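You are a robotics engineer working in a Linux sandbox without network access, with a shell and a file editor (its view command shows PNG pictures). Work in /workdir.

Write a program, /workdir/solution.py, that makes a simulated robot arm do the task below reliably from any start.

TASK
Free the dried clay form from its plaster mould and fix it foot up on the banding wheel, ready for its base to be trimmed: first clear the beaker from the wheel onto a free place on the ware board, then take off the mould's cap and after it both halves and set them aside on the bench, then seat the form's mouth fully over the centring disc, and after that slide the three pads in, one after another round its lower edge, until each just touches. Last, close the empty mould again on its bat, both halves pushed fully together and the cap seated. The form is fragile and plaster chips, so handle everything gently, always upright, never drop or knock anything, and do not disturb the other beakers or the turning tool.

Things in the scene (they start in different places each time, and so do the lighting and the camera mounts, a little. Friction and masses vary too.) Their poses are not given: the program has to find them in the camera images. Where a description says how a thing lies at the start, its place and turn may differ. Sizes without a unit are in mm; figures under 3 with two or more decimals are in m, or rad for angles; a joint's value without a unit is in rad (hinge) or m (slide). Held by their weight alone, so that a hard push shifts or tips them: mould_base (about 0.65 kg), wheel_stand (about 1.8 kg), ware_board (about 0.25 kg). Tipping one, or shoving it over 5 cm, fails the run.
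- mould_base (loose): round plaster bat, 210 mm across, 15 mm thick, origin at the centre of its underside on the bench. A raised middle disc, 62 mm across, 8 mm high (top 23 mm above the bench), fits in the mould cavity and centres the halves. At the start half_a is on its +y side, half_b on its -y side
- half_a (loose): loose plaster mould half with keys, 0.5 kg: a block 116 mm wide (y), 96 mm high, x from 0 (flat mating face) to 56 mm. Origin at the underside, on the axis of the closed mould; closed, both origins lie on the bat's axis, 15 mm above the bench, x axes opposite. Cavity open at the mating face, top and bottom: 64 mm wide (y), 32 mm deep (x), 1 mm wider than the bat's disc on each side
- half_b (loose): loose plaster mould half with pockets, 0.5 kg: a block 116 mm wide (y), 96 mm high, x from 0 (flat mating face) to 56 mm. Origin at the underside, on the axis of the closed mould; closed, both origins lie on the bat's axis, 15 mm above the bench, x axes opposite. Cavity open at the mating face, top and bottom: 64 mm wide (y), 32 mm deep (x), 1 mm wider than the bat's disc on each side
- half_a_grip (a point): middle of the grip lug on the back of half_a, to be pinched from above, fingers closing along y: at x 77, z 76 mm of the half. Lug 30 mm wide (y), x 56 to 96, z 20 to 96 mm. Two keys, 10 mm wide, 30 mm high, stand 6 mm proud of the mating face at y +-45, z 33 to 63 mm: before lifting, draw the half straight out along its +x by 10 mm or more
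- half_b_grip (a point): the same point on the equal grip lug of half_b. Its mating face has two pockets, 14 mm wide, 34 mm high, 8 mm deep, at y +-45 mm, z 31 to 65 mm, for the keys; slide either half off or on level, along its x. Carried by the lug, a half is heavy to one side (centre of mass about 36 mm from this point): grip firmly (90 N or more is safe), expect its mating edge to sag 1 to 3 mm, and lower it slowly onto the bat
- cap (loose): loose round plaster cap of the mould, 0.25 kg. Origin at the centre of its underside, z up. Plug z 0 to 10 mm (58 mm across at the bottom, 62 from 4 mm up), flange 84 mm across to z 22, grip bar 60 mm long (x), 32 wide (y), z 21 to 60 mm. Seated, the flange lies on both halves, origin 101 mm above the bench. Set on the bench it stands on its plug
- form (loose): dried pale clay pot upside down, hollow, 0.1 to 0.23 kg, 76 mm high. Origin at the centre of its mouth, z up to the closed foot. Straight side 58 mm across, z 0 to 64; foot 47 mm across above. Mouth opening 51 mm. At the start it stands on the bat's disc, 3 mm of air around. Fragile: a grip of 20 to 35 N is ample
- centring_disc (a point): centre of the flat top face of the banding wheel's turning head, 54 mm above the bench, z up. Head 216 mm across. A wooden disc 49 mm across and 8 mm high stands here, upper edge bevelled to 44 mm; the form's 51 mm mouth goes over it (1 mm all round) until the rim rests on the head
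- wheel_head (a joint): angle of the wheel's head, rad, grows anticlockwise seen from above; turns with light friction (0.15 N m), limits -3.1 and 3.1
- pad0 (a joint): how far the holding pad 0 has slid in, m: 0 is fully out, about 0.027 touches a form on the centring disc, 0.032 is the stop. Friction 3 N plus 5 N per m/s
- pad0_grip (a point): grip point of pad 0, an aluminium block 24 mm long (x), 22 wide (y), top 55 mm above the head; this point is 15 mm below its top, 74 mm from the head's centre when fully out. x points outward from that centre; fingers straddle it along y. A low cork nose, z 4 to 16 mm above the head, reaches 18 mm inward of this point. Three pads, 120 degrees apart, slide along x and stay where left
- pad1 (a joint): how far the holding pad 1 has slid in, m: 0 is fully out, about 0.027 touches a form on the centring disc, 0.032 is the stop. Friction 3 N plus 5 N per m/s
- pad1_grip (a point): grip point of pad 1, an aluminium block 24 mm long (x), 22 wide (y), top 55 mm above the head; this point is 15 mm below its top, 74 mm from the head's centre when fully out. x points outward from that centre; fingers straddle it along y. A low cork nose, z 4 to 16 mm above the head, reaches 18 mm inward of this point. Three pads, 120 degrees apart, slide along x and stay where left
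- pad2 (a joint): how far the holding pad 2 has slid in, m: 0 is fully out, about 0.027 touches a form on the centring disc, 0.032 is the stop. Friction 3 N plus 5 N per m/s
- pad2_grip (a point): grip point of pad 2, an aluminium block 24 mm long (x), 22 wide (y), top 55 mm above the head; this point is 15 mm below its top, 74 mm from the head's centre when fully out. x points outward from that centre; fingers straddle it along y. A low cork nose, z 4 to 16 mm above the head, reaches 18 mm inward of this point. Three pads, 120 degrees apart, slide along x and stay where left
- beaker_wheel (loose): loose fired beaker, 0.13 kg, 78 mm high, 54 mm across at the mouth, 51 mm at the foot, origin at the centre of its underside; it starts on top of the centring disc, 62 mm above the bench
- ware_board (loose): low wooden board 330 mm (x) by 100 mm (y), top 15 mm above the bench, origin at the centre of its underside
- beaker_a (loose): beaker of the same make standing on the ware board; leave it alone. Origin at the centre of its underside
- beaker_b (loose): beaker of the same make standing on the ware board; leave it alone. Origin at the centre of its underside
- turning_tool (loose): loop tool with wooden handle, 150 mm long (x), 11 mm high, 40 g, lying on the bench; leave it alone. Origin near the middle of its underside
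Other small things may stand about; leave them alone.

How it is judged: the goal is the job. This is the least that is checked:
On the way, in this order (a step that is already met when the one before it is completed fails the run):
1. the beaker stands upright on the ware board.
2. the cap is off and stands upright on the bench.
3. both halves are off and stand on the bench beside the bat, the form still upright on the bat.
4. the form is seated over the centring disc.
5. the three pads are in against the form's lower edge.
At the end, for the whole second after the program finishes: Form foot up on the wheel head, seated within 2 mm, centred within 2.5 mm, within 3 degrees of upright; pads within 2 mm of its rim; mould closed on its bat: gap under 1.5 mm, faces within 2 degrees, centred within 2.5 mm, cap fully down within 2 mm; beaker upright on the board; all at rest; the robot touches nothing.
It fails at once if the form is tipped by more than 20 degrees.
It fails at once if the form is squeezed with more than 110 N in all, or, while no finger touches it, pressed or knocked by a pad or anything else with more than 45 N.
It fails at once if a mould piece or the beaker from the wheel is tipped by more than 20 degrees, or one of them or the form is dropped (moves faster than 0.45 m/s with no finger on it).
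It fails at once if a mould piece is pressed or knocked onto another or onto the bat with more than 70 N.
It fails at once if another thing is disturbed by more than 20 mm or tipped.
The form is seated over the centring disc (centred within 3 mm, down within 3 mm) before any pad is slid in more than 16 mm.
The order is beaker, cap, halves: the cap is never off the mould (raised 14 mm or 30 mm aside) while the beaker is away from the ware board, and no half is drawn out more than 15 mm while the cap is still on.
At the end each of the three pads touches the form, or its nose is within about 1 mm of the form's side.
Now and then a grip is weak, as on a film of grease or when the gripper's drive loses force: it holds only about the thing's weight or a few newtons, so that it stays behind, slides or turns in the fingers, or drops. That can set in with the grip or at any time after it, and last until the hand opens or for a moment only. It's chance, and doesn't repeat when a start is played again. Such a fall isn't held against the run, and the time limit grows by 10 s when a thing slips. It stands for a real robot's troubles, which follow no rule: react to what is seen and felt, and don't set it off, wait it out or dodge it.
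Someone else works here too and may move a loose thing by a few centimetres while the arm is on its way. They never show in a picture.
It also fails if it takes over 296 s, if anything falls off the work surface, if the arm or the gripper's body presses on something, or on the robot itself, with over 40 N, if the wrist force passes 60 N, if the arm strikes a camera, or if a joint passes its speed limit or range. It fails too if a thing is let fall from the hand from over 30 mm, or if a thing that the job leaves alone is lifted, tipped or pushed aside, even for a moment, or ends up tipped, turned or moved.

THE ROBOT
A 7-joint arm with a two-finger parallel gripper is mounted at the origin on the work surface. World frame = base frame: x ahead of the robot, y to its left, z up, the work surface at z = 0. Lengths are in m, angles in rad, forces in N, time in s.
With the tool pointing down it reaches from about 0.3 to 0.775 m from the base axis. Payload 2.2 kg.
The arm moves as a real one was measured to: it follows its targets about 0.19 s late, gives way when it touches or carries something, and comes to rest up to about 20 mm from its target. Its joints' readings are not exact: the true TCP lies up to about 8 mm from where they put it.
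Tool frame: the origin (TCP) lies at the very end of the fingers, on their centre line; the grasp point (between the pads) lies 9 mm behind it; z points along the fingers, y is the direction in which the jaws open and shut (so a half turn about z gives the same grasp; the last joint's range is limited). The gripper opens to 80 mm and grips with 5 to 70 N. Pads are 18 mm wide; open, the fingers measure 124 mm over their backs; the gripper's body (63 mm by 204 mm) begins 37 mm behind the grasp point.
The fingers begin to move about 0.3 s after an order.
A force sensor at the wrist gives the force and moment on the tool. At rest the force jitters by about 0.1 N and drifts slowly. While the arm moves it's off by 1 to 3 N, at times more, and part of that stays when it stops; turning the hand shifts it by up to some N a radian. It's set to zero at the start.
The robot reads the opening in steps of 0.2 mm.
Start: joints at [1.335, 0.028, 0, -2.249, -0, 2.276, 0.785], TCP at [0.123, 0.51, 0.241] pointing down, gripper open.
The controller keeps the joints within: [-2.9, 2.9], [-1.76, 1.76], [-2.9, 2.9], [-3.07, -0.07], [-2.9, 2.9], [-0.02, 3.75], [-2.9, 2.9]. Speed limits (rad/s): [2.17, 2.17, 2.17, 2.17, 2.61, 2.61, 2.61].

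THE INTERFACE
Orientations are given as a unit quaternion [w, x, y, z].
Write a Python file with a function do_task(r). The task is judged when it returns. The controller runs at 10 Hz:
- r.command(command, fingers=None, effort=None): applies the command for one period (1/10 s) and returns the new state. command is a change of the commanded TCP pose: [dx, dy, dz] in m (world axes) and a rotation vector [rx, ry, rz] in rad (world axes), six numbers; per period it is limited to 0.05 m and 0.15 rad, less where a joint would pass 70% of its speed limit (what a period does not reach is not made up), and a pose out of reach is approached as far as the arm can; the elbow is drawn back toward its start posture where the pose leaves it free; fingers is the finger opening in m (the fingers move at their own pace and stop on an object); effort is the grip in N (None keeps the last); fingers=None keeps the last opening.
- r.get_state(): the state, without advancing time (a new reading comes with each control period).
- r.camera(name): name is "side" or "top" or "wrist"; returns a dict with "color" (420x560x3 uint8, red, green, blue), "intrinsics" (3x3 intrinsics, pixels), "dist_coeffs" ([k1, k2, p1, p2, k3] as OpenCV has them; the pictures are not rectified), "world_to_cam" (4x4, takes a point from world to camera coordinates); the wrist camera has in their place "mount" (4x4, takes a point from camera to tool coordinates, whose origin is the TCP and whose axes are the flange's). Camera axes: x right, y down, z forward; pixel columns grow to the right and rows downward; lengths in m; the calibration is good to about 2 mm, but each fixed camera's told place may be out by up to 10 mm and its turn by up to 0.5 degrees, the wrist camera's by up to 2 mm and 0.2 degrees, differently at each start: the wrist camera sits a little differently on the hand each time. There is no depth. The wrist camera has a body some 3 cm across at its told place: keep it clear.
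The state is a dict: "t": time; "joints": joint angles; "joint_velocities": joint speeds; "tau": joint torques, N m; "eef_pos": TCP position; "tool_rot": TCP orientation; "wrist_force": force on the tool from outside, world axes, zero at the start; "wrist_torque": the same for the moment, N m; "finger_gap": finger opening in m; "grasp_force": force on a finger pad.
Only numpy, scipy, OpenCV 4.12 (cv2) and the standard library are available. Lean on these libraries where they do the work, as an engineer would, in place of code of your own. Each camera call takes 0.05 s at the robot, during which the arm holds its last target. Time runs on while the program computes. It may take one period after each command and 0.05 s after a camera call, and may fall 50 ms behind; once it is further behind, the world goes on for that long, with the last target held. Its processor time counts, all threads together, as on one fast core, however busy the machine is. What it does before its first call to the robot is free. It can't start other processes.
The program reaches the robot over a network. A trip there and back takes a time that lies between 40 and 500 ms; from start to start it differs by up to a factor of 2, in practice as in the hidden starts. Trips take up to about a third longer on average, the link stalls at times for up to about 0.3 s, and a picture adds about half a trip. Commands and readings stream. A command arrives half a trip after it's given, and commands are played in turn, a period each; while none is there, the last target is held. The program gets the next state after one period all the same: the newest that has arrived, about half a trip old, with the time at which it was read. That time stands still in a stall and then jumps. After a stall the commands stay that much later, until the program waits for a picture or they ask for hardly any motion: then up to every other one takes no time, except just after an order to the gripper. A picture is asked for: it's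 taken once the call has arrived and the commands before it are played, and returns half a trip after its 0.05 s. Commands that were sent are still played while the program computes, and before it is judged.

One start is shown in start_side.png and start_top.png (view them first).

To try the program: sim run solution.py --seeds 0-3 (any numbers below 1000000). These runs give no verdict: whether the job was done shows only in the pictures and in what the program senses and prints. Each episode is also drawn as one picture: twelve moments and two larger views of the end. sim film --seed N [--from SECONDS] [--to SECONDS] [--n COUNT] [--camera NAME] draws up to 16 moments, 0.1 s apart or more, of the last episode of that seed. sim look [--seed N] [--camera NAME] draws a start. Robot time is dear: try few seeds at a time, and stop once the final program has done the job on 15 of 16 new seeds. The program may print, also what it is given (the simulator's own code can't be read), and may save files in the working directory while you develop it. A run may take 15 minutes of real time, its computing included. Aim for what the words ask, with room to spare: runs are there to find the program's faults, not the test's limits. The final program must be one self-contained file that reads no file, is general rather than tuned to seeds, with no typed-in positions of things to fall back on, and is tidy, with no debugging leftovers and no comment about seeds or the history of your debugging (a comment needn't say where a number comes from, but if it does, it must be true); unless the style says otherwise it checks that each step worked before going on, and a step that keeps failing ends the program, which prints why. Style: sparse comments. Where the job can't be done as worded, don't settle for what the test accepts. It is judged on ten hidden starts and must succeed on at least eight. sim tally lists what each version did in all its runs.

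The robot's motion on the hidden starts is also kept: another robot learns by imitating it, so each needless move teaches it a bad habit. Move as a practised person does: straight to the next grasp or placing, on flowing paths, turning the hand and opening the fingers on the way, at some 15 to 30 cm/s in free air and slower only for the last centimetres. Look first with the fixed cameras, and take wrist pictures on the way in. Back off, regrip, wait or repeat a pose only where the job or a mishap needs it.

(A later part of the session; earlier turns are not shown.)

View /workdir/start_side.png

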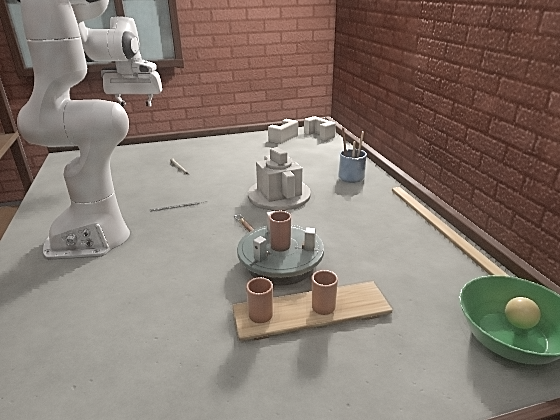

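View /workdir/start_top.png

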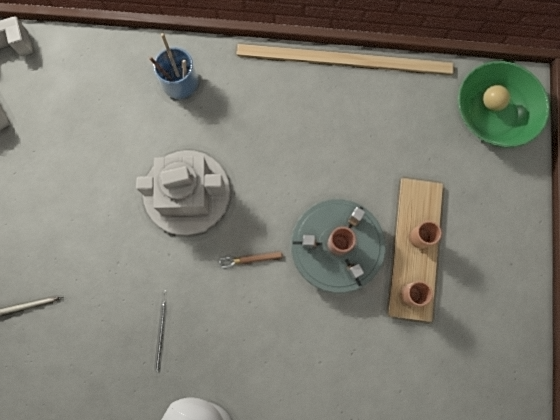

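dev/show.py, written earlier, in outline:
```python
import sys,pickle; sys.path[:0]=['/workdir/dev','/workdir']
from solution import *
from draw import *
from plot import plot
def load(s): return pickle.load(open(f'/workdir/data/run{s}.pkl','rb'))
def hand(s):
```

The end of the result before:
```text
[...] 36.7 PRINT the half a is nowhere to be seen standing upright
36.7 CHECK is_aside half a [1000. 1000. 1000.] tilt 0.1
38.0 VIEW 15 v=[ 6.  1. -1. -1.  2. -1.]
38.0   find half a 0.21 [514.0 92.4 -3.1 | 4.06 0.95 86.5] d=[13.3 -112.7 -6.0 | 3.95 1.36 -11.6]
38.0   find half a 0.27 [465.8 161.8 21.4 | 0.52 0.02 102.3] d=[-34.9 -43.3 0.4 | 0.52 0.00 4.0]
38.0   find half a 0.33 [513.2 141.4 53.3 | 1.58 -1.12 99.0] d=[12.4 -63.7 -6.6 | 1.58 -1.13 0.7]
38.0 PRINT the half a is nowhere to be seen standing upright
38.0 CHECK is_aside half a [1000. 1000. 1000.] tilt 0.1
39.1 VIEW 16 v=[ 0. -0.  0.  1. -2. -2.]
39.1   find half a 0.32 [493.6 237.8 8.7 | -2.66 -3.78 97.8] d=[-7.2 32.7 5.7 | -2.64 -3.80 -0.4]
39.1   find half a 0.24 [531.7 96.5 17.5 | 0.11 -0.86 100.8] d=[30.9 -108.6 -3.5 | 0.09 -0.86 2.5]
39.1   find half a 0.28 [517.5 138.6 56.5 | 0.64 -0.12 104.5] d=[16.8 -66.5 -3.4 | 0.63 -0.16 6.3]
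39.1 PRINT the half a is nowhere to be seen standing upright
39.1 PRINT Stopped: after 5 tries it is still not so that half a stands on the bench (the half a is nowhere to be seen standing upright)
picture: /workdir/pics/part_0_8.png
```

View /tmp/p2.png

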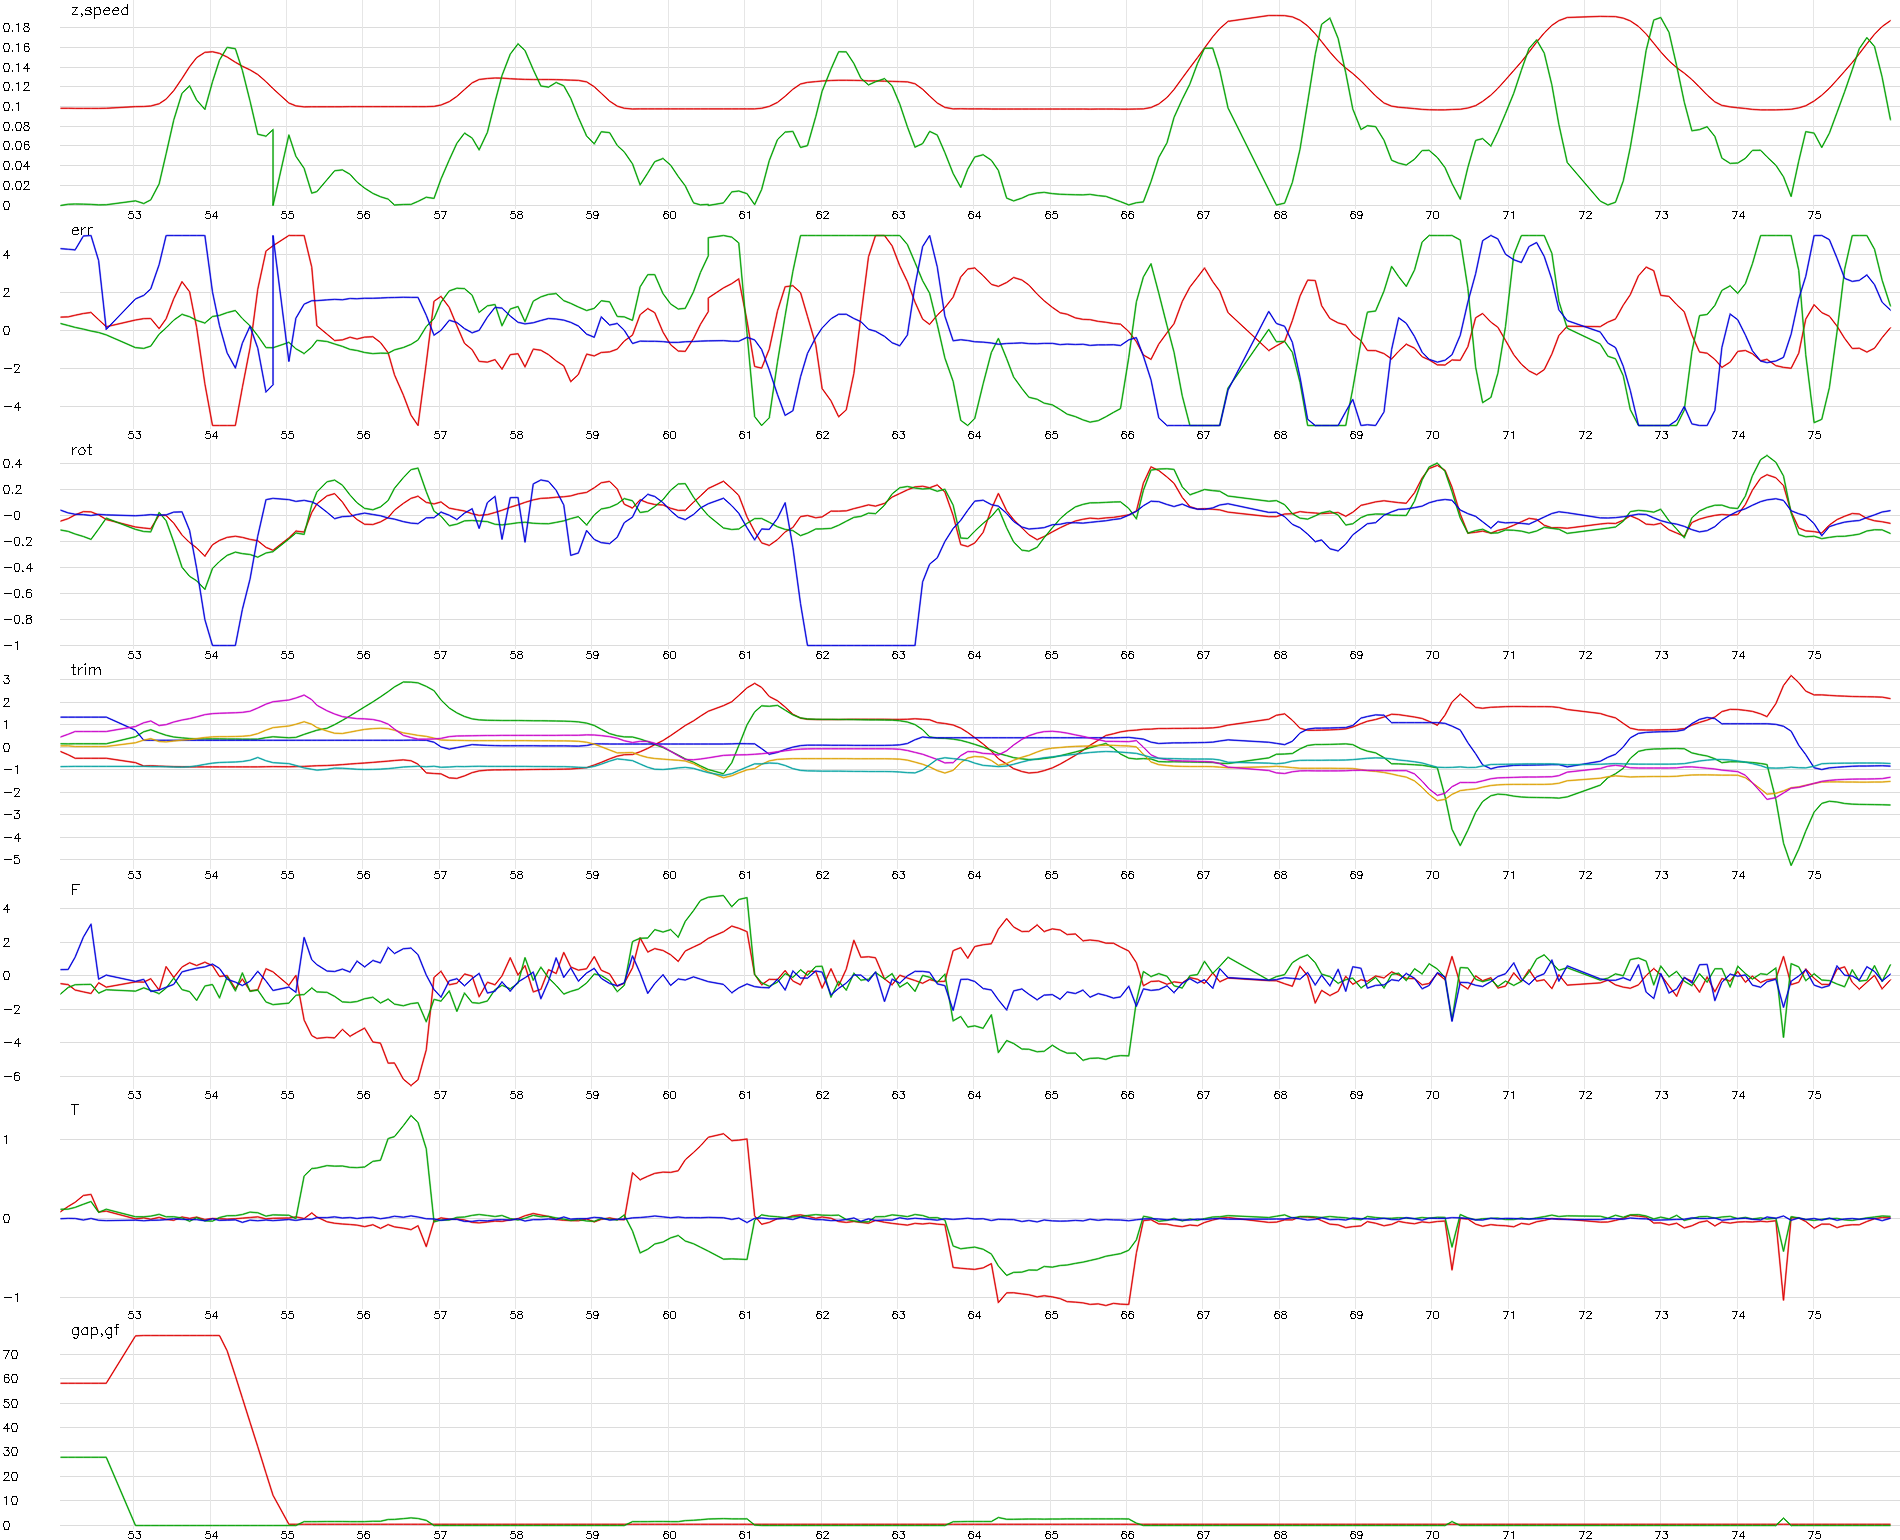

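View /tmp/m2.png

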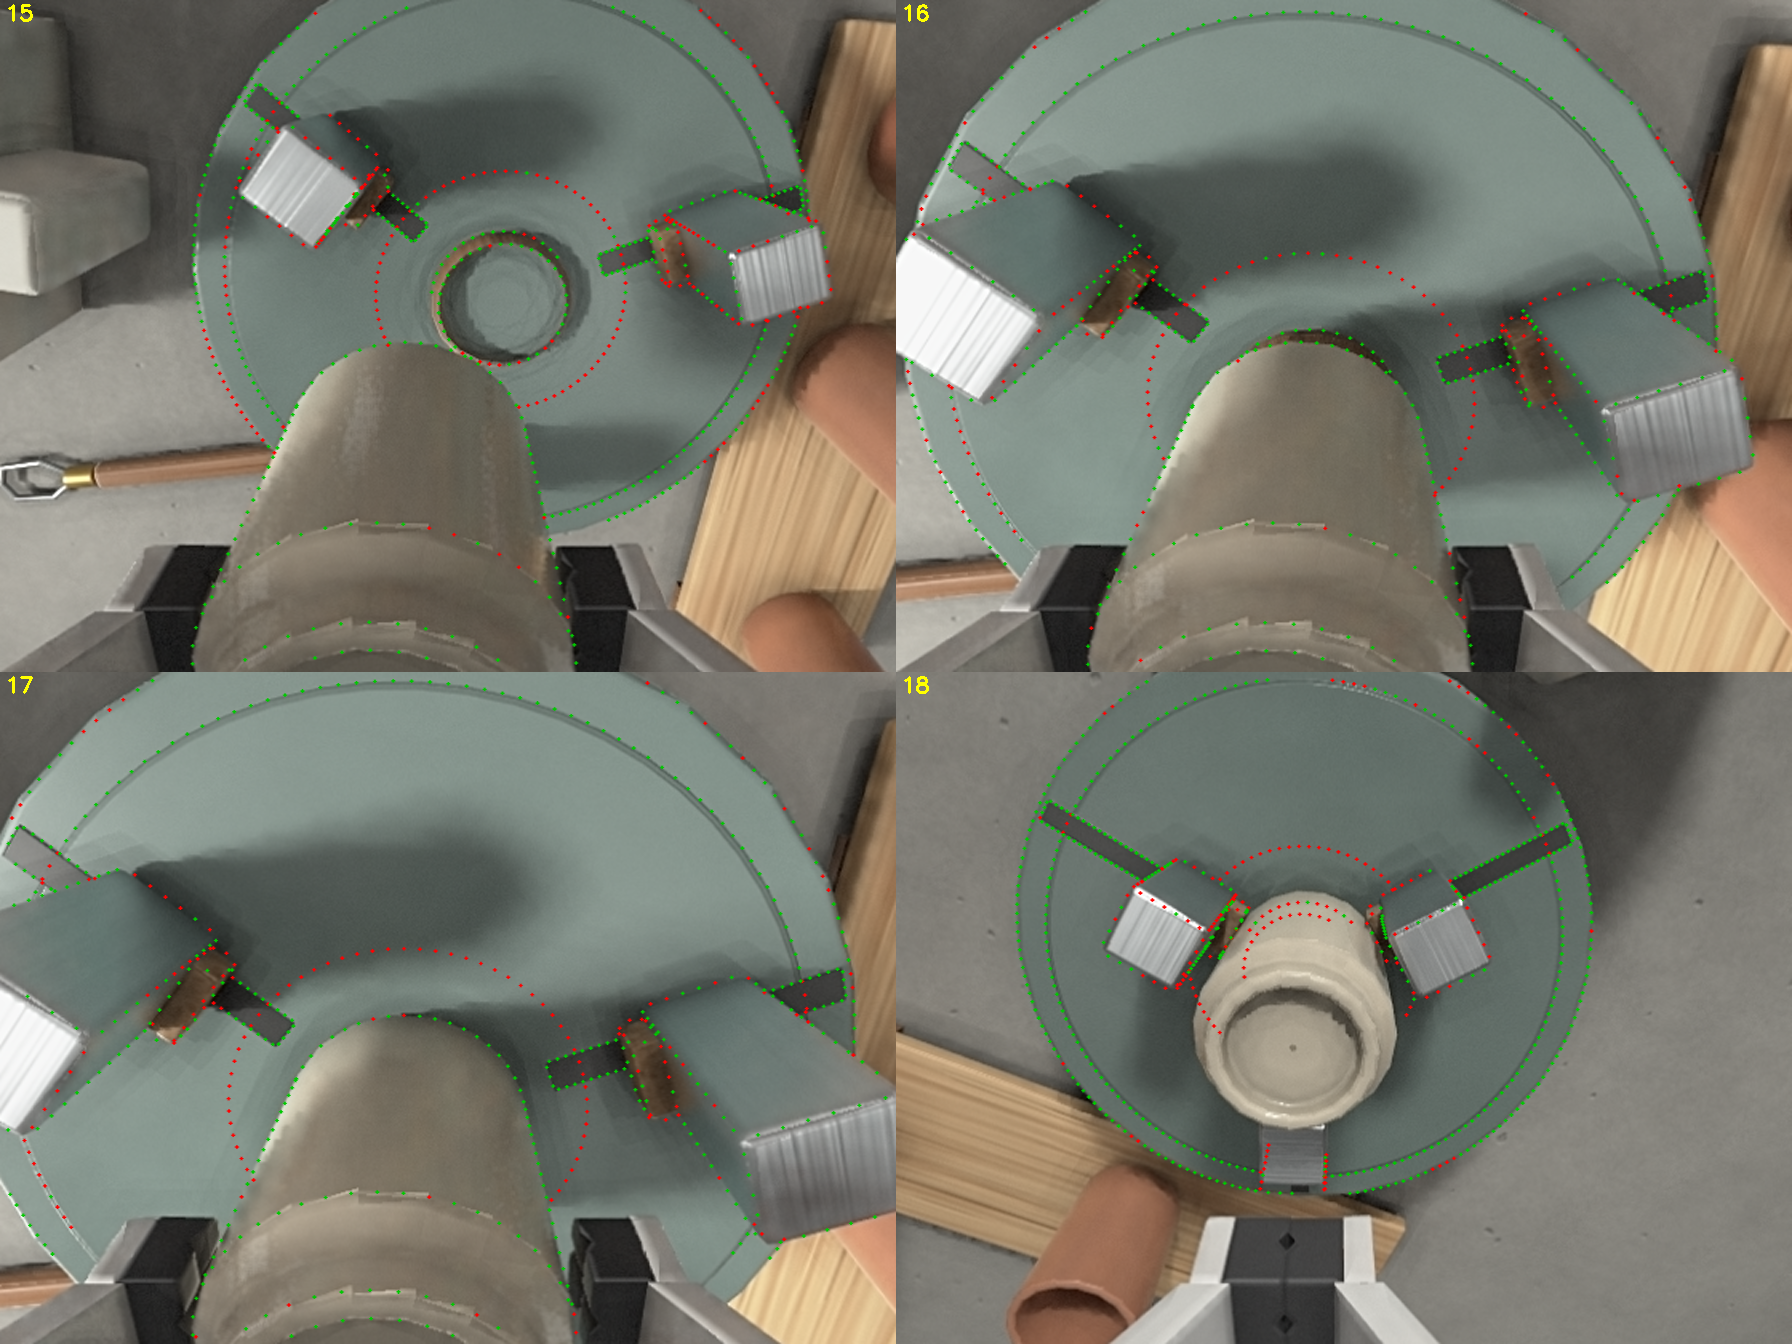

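View /workdir/pics/part_0_8.png

```bash
cd /workdir && python3 dev/show.py 8 v 12 13 14; cat > /tmp/t9.py <<'E'
import sys; sys.path.insert(0,'/workdir/dev')
from show import *
for s in (3,5,6,7,11,14,17,21):
    L=load(s); ev=[(t,e) for t,e in L['events'] if 'CHECK pad' in e][:3]
    W=[T for r in L['views'] if r['t']<ev[0][0] for n,Ts,sc in r['fits'] for m,T in zip(n,Ts) if m=='wheel'][-1]
    for t,e in ev:
        k=int(e.split()[2]); F=levelled(W)@pose(yaw=k*THIRD); inward=-F[:3,0]; out=[]
        for q in L['ticks']:
            if t-2.6<q[2]['t']<t+.35:
                r=relative(q[7],F)[:3,3]*1e3
                if r[0]-67.8<30 and r[2]<102: out.append('%.1f:%.1f'%(r[0]-67.8,np.array(q[2]['wrist_torque'])@np.cross(UP,inward)/.2))
        print(s,k,' '.join(out))
E
python3 /tmp/t9.py
```

View /tmp/m.png

View /tmp/p.png

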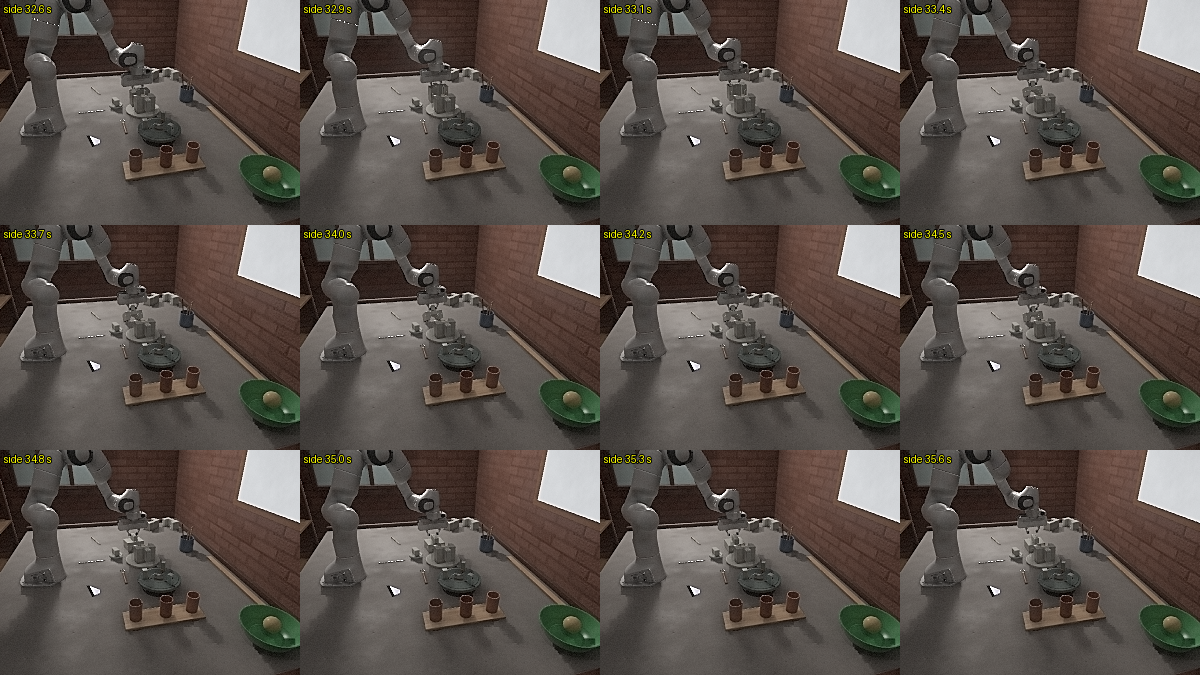

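```text
3 0 28.7:0.1 25.6:2.2 24.5:3.2 22.5:3.3 19.3:3.3 15.3:3.2 11.3:3.1 7.5:3.1 4.2:3.1 2.0:3.0 0.4:3.5 0.2:4.4 0.2:4.8 0.2:5.5 0.1:6.5 0.1:6.8 0.0:7.3 0.3:3.9
3 2 28.0:0.3 23.1:0.1 20.8:3.6 18.2:3.6 14.4:3.5 9.5:3.5 5.4:3.4 2.8:3.3 1.1:3.4 0.0:4.8 0.0:4.6 -0.1:5.2 -0.2:5.8 -0.4:5.9 -1.2:6.3 -1.6:7.1 -1.7:7.2 -1.5:3.4
3 1 23.6:2.3 20.8:3.0 18.0:3.2 15.3:3.2 11.2:3.2 7.4:3.1 4.1:3.1 2.3:2.9 0.9:5.4 0.9:5.3 0.8:5.7 0.8:5.7
5 0 27.6:0.5 24.4:0.4 22.2:3.5 19.8:3.5 16.9:3.5 12.8:3.5 9.0:3.5 5.7:3.5 3.3:3.4 1.2:3.4 -0.1:3.8 -0.5:5.0 -0.5:5.6 -0.6:6.3 -0.8:6.2 -0.5:1.7
5 2 29.1:0.1 27.9:0.2 26.4:0.3 23.5:0.4 20.9:3.3 18.8:3.4 18.8:3.4 9.8:3.4 5.6:3.4 2.5:3.4 0.7:4.6 0.6:4.4 0.6:4.7 0.6:5.2 0.4:5.9 0.1:5.8 -0.6:6.5 -1.0:6.7
5 1 28.3:-0.2 24.3:2.8 21.8:3.3 19.2:3.2 13.7:3.1 9.0:3.0 5.3:3.0 2.5:3.0 1.3:4.3 1.3:5.2 1.2:5.7 1.2:6.2 1.2:6.9 1.1:6.6
6 0 27.0:-0.0 23.8:3.1 22.5:3.3 20.1:3.4 16.6:3.3 12.6:3.3 8.7:3.3 5.3:3.2 2.9:3.2 1.0:3.2 -0.1:4.5 -0.1:4.7 -0.1:5.1 -0.3:6.0 -0.4:6.4 -0.4:7.0 -0.5:7.2
6 2 26.2:0.2 22.2:2.9 20.3:3.4 17.8:3.6 13.1:3.5 8.6:3.3 4.9:3.3 2.1:3.2 0.5:5.1 0.4:4.6 0.4:5.1 0.4:5.3 0.2:5.9 -0.0:6.2 -0.7:6.6 -1.1:7.0
6 1 26.3:2.7 23.6:3.4 20.3:3.4 16.2:3.4 12.2:3.4 8.1:3.3 4.8:3.2 2.4:3.3 0.6:4.2 0.5:4.6 0.5:5.3 0.5:6.1 0.4:6.8 0.3:7.5 0.2:8.2
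7 1 28.8:0.2 25.3:0.0 21.4:2.7 20.1:3.2 19.2:3.2 15.7:3.3 12.2:3.3 8.6:3.3 5.4:3.2 3.2:3.2 1.5:3.2 0.1:3.6 -0.8:3.6 -1.4:5.0 -1.4:5.1 -1.5:5.8 -1.6:6.4 -1.9:6.0 -2.7:4.2
7 0 29.7:-0.2 25.2:2.8 23.2:3.3 19.9:3.3 15.8:3.3 10.6:3.3 6.6:3.1 3.6:3.1 1.8:3.8 1.5:4.3 1.5:4.8 1.4:5.4 1.4:5.4 0.9:5.8 -0.5:5.5 -1.8:5.5 -3.0:5.6
7 2 28.1:3.5 26.2:3.6 22.9:3.6 18.4:3.6 12.8:3.6 7.9:3.5 4.6:6.0 3.8:5.7 3.4:5.6 2.7:5.7 1.8:5.7 0.6:5.8 -0.6:5.6 -1.8:5.7 -2.9:5.8 -3.9:5.9 -5.1:5.9 -6.1:5.9 -7.1:6.0 -8.2:5.9 -9.1:6.0 -9.8:5.8 -10.1:5.8 -10.2:5.7
11 2 26.2:0.2 21.8:3.1 19.2:3.2 17.9:3.4 15.6:3.4 12.2:3.3 8.6:3.3 5.3:3.2 2.8:3.2 1.1:3.2 -0.2:3.4 -1.0:3.8 -1.4:3.9 -1.8:4.7 -1.8:5.2 -1.9:5.6 -2.0:6.1 -2.1:6.6 -2.4:6.3 -2.5:2.3
11 1 26.7:2.6 25.4:3.3 22.6:3.3 22.6:3.3 22.6:3.3 8.2:2.9 6.1:3.0 5.0:3.2 3.4:3.0 2.0:5.1 2.0:4.8 1.9:5.4 1.8:6.0 1.1:5.7 0.1:5.8
11 0 29.1:0.3 25.7:3.3 23.8:3.4 20.5:3.5 15.9:3.5 11.2:3.4 7.4:3.4 3.8:3.2 2.3:5.5 2.3:5.9 2.3:6.3 1.8:5.9 0.8:5.8
14 0 26.9:2.9 25.6:3.2 23.1:3.1 19.8:3.2 15.9:3.2 12.1:3.2 8.5:3.2 5.5:3.2 3.3:3.1 1.4:3.1 0.2:4.5 0.1:4.9 -0.1:5.4 -0.2:6.1 -0.5:5.9 -1.3:5.8 -1.6:2.8
14 2 27.5:0.1 22.9:2.6 21.6:3.3 19.5:3.6 14.7:3.5 10.6:3.4 5.8:3.3 2.7:3.2 0.8:3.9 0.5:4.1 0.6:4.5 0.5:5.1 0.4:5.5 0.1:6.1 -0.0:6.5 -0.2:6.8 -0.2:3.1
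14 1 27.4:0.0 24.4:3.0 21.6:3.1 17.1:3.2 12.4:3.2 8.2:3.1 4.9:3.0 2.5:3.1 1.8:4.2 1.7:5.2 1.7:5.8 1.6:6.0 1.6:3.4
17 0 28.1:0.1 24.7:-0.2 21.8:2.9 20.2:3.2 17.6:3.2 14.0:3.1 10.5:3.1 6.5:3.0 4.0:3.0 2.0:2.9 0.5:3.0 -0.6:4.5 -0.5:4.2 -0.6:4.7 -0.7:5.3 -0.7:5.8 -0.8:6.4 -0.4:0.9
17 2 29.5:0.2 25.2:2.6 23.7:3.4 20.7:3.6 16.2:3.4 11.8:3.5 7.2:3.4 4.4:3.3 2.1:3.3 0.7:4.8 0.7:4.7 0.6:5.2 0.5:6.0 0.3:6.0 -0.3:6.0 -0.1:1.8
17 1 26.4:-0.3 22.8:2.9 19.8:3.1 16.0:3.2 11.5:3.0 7.6:3.0 4.8:2.9 2.6:2.9 1.0:4.7 0.9:4.8 0.9:5.1 0.8:6.0 0.7:6.9 1.0:1.9
21 2 28.3:0.1 23.6:0.1 20.0:3.1 18.1:3.3 15.6:3.3 12.7:3.3 8.9:3.2 5.8:3.2 3.2:3.2 1.3:3.2 -0.1:3.5 -1.1:3.5 -1.7:4.7 -1.7:5.0 -1.9:5.7 -2.0:6.4 -2.0:6.8 -1.7:0.1
21 1 25.2:-0.1 22.5:3.0 21.3:3.4 17.8:3.4 13.2:3.3 8.6:3.2 4.2:3.1 2.1:3.1 0.7:4.5 0.8:4.2 0.7:4.8 0.6:5.3 0.4:5.9 0.3:6.0 0.7:0.9
21 0 26.5:0.2 23.2:3.5 20.2:3.6 15.4:3.5 10.8:3.4 6.9:3.4 4.3:3.3 1.7:5.4 1.7:5.1 1.7:5.8 1.6:6.9 1.2:5.2 1.5:1.4
```

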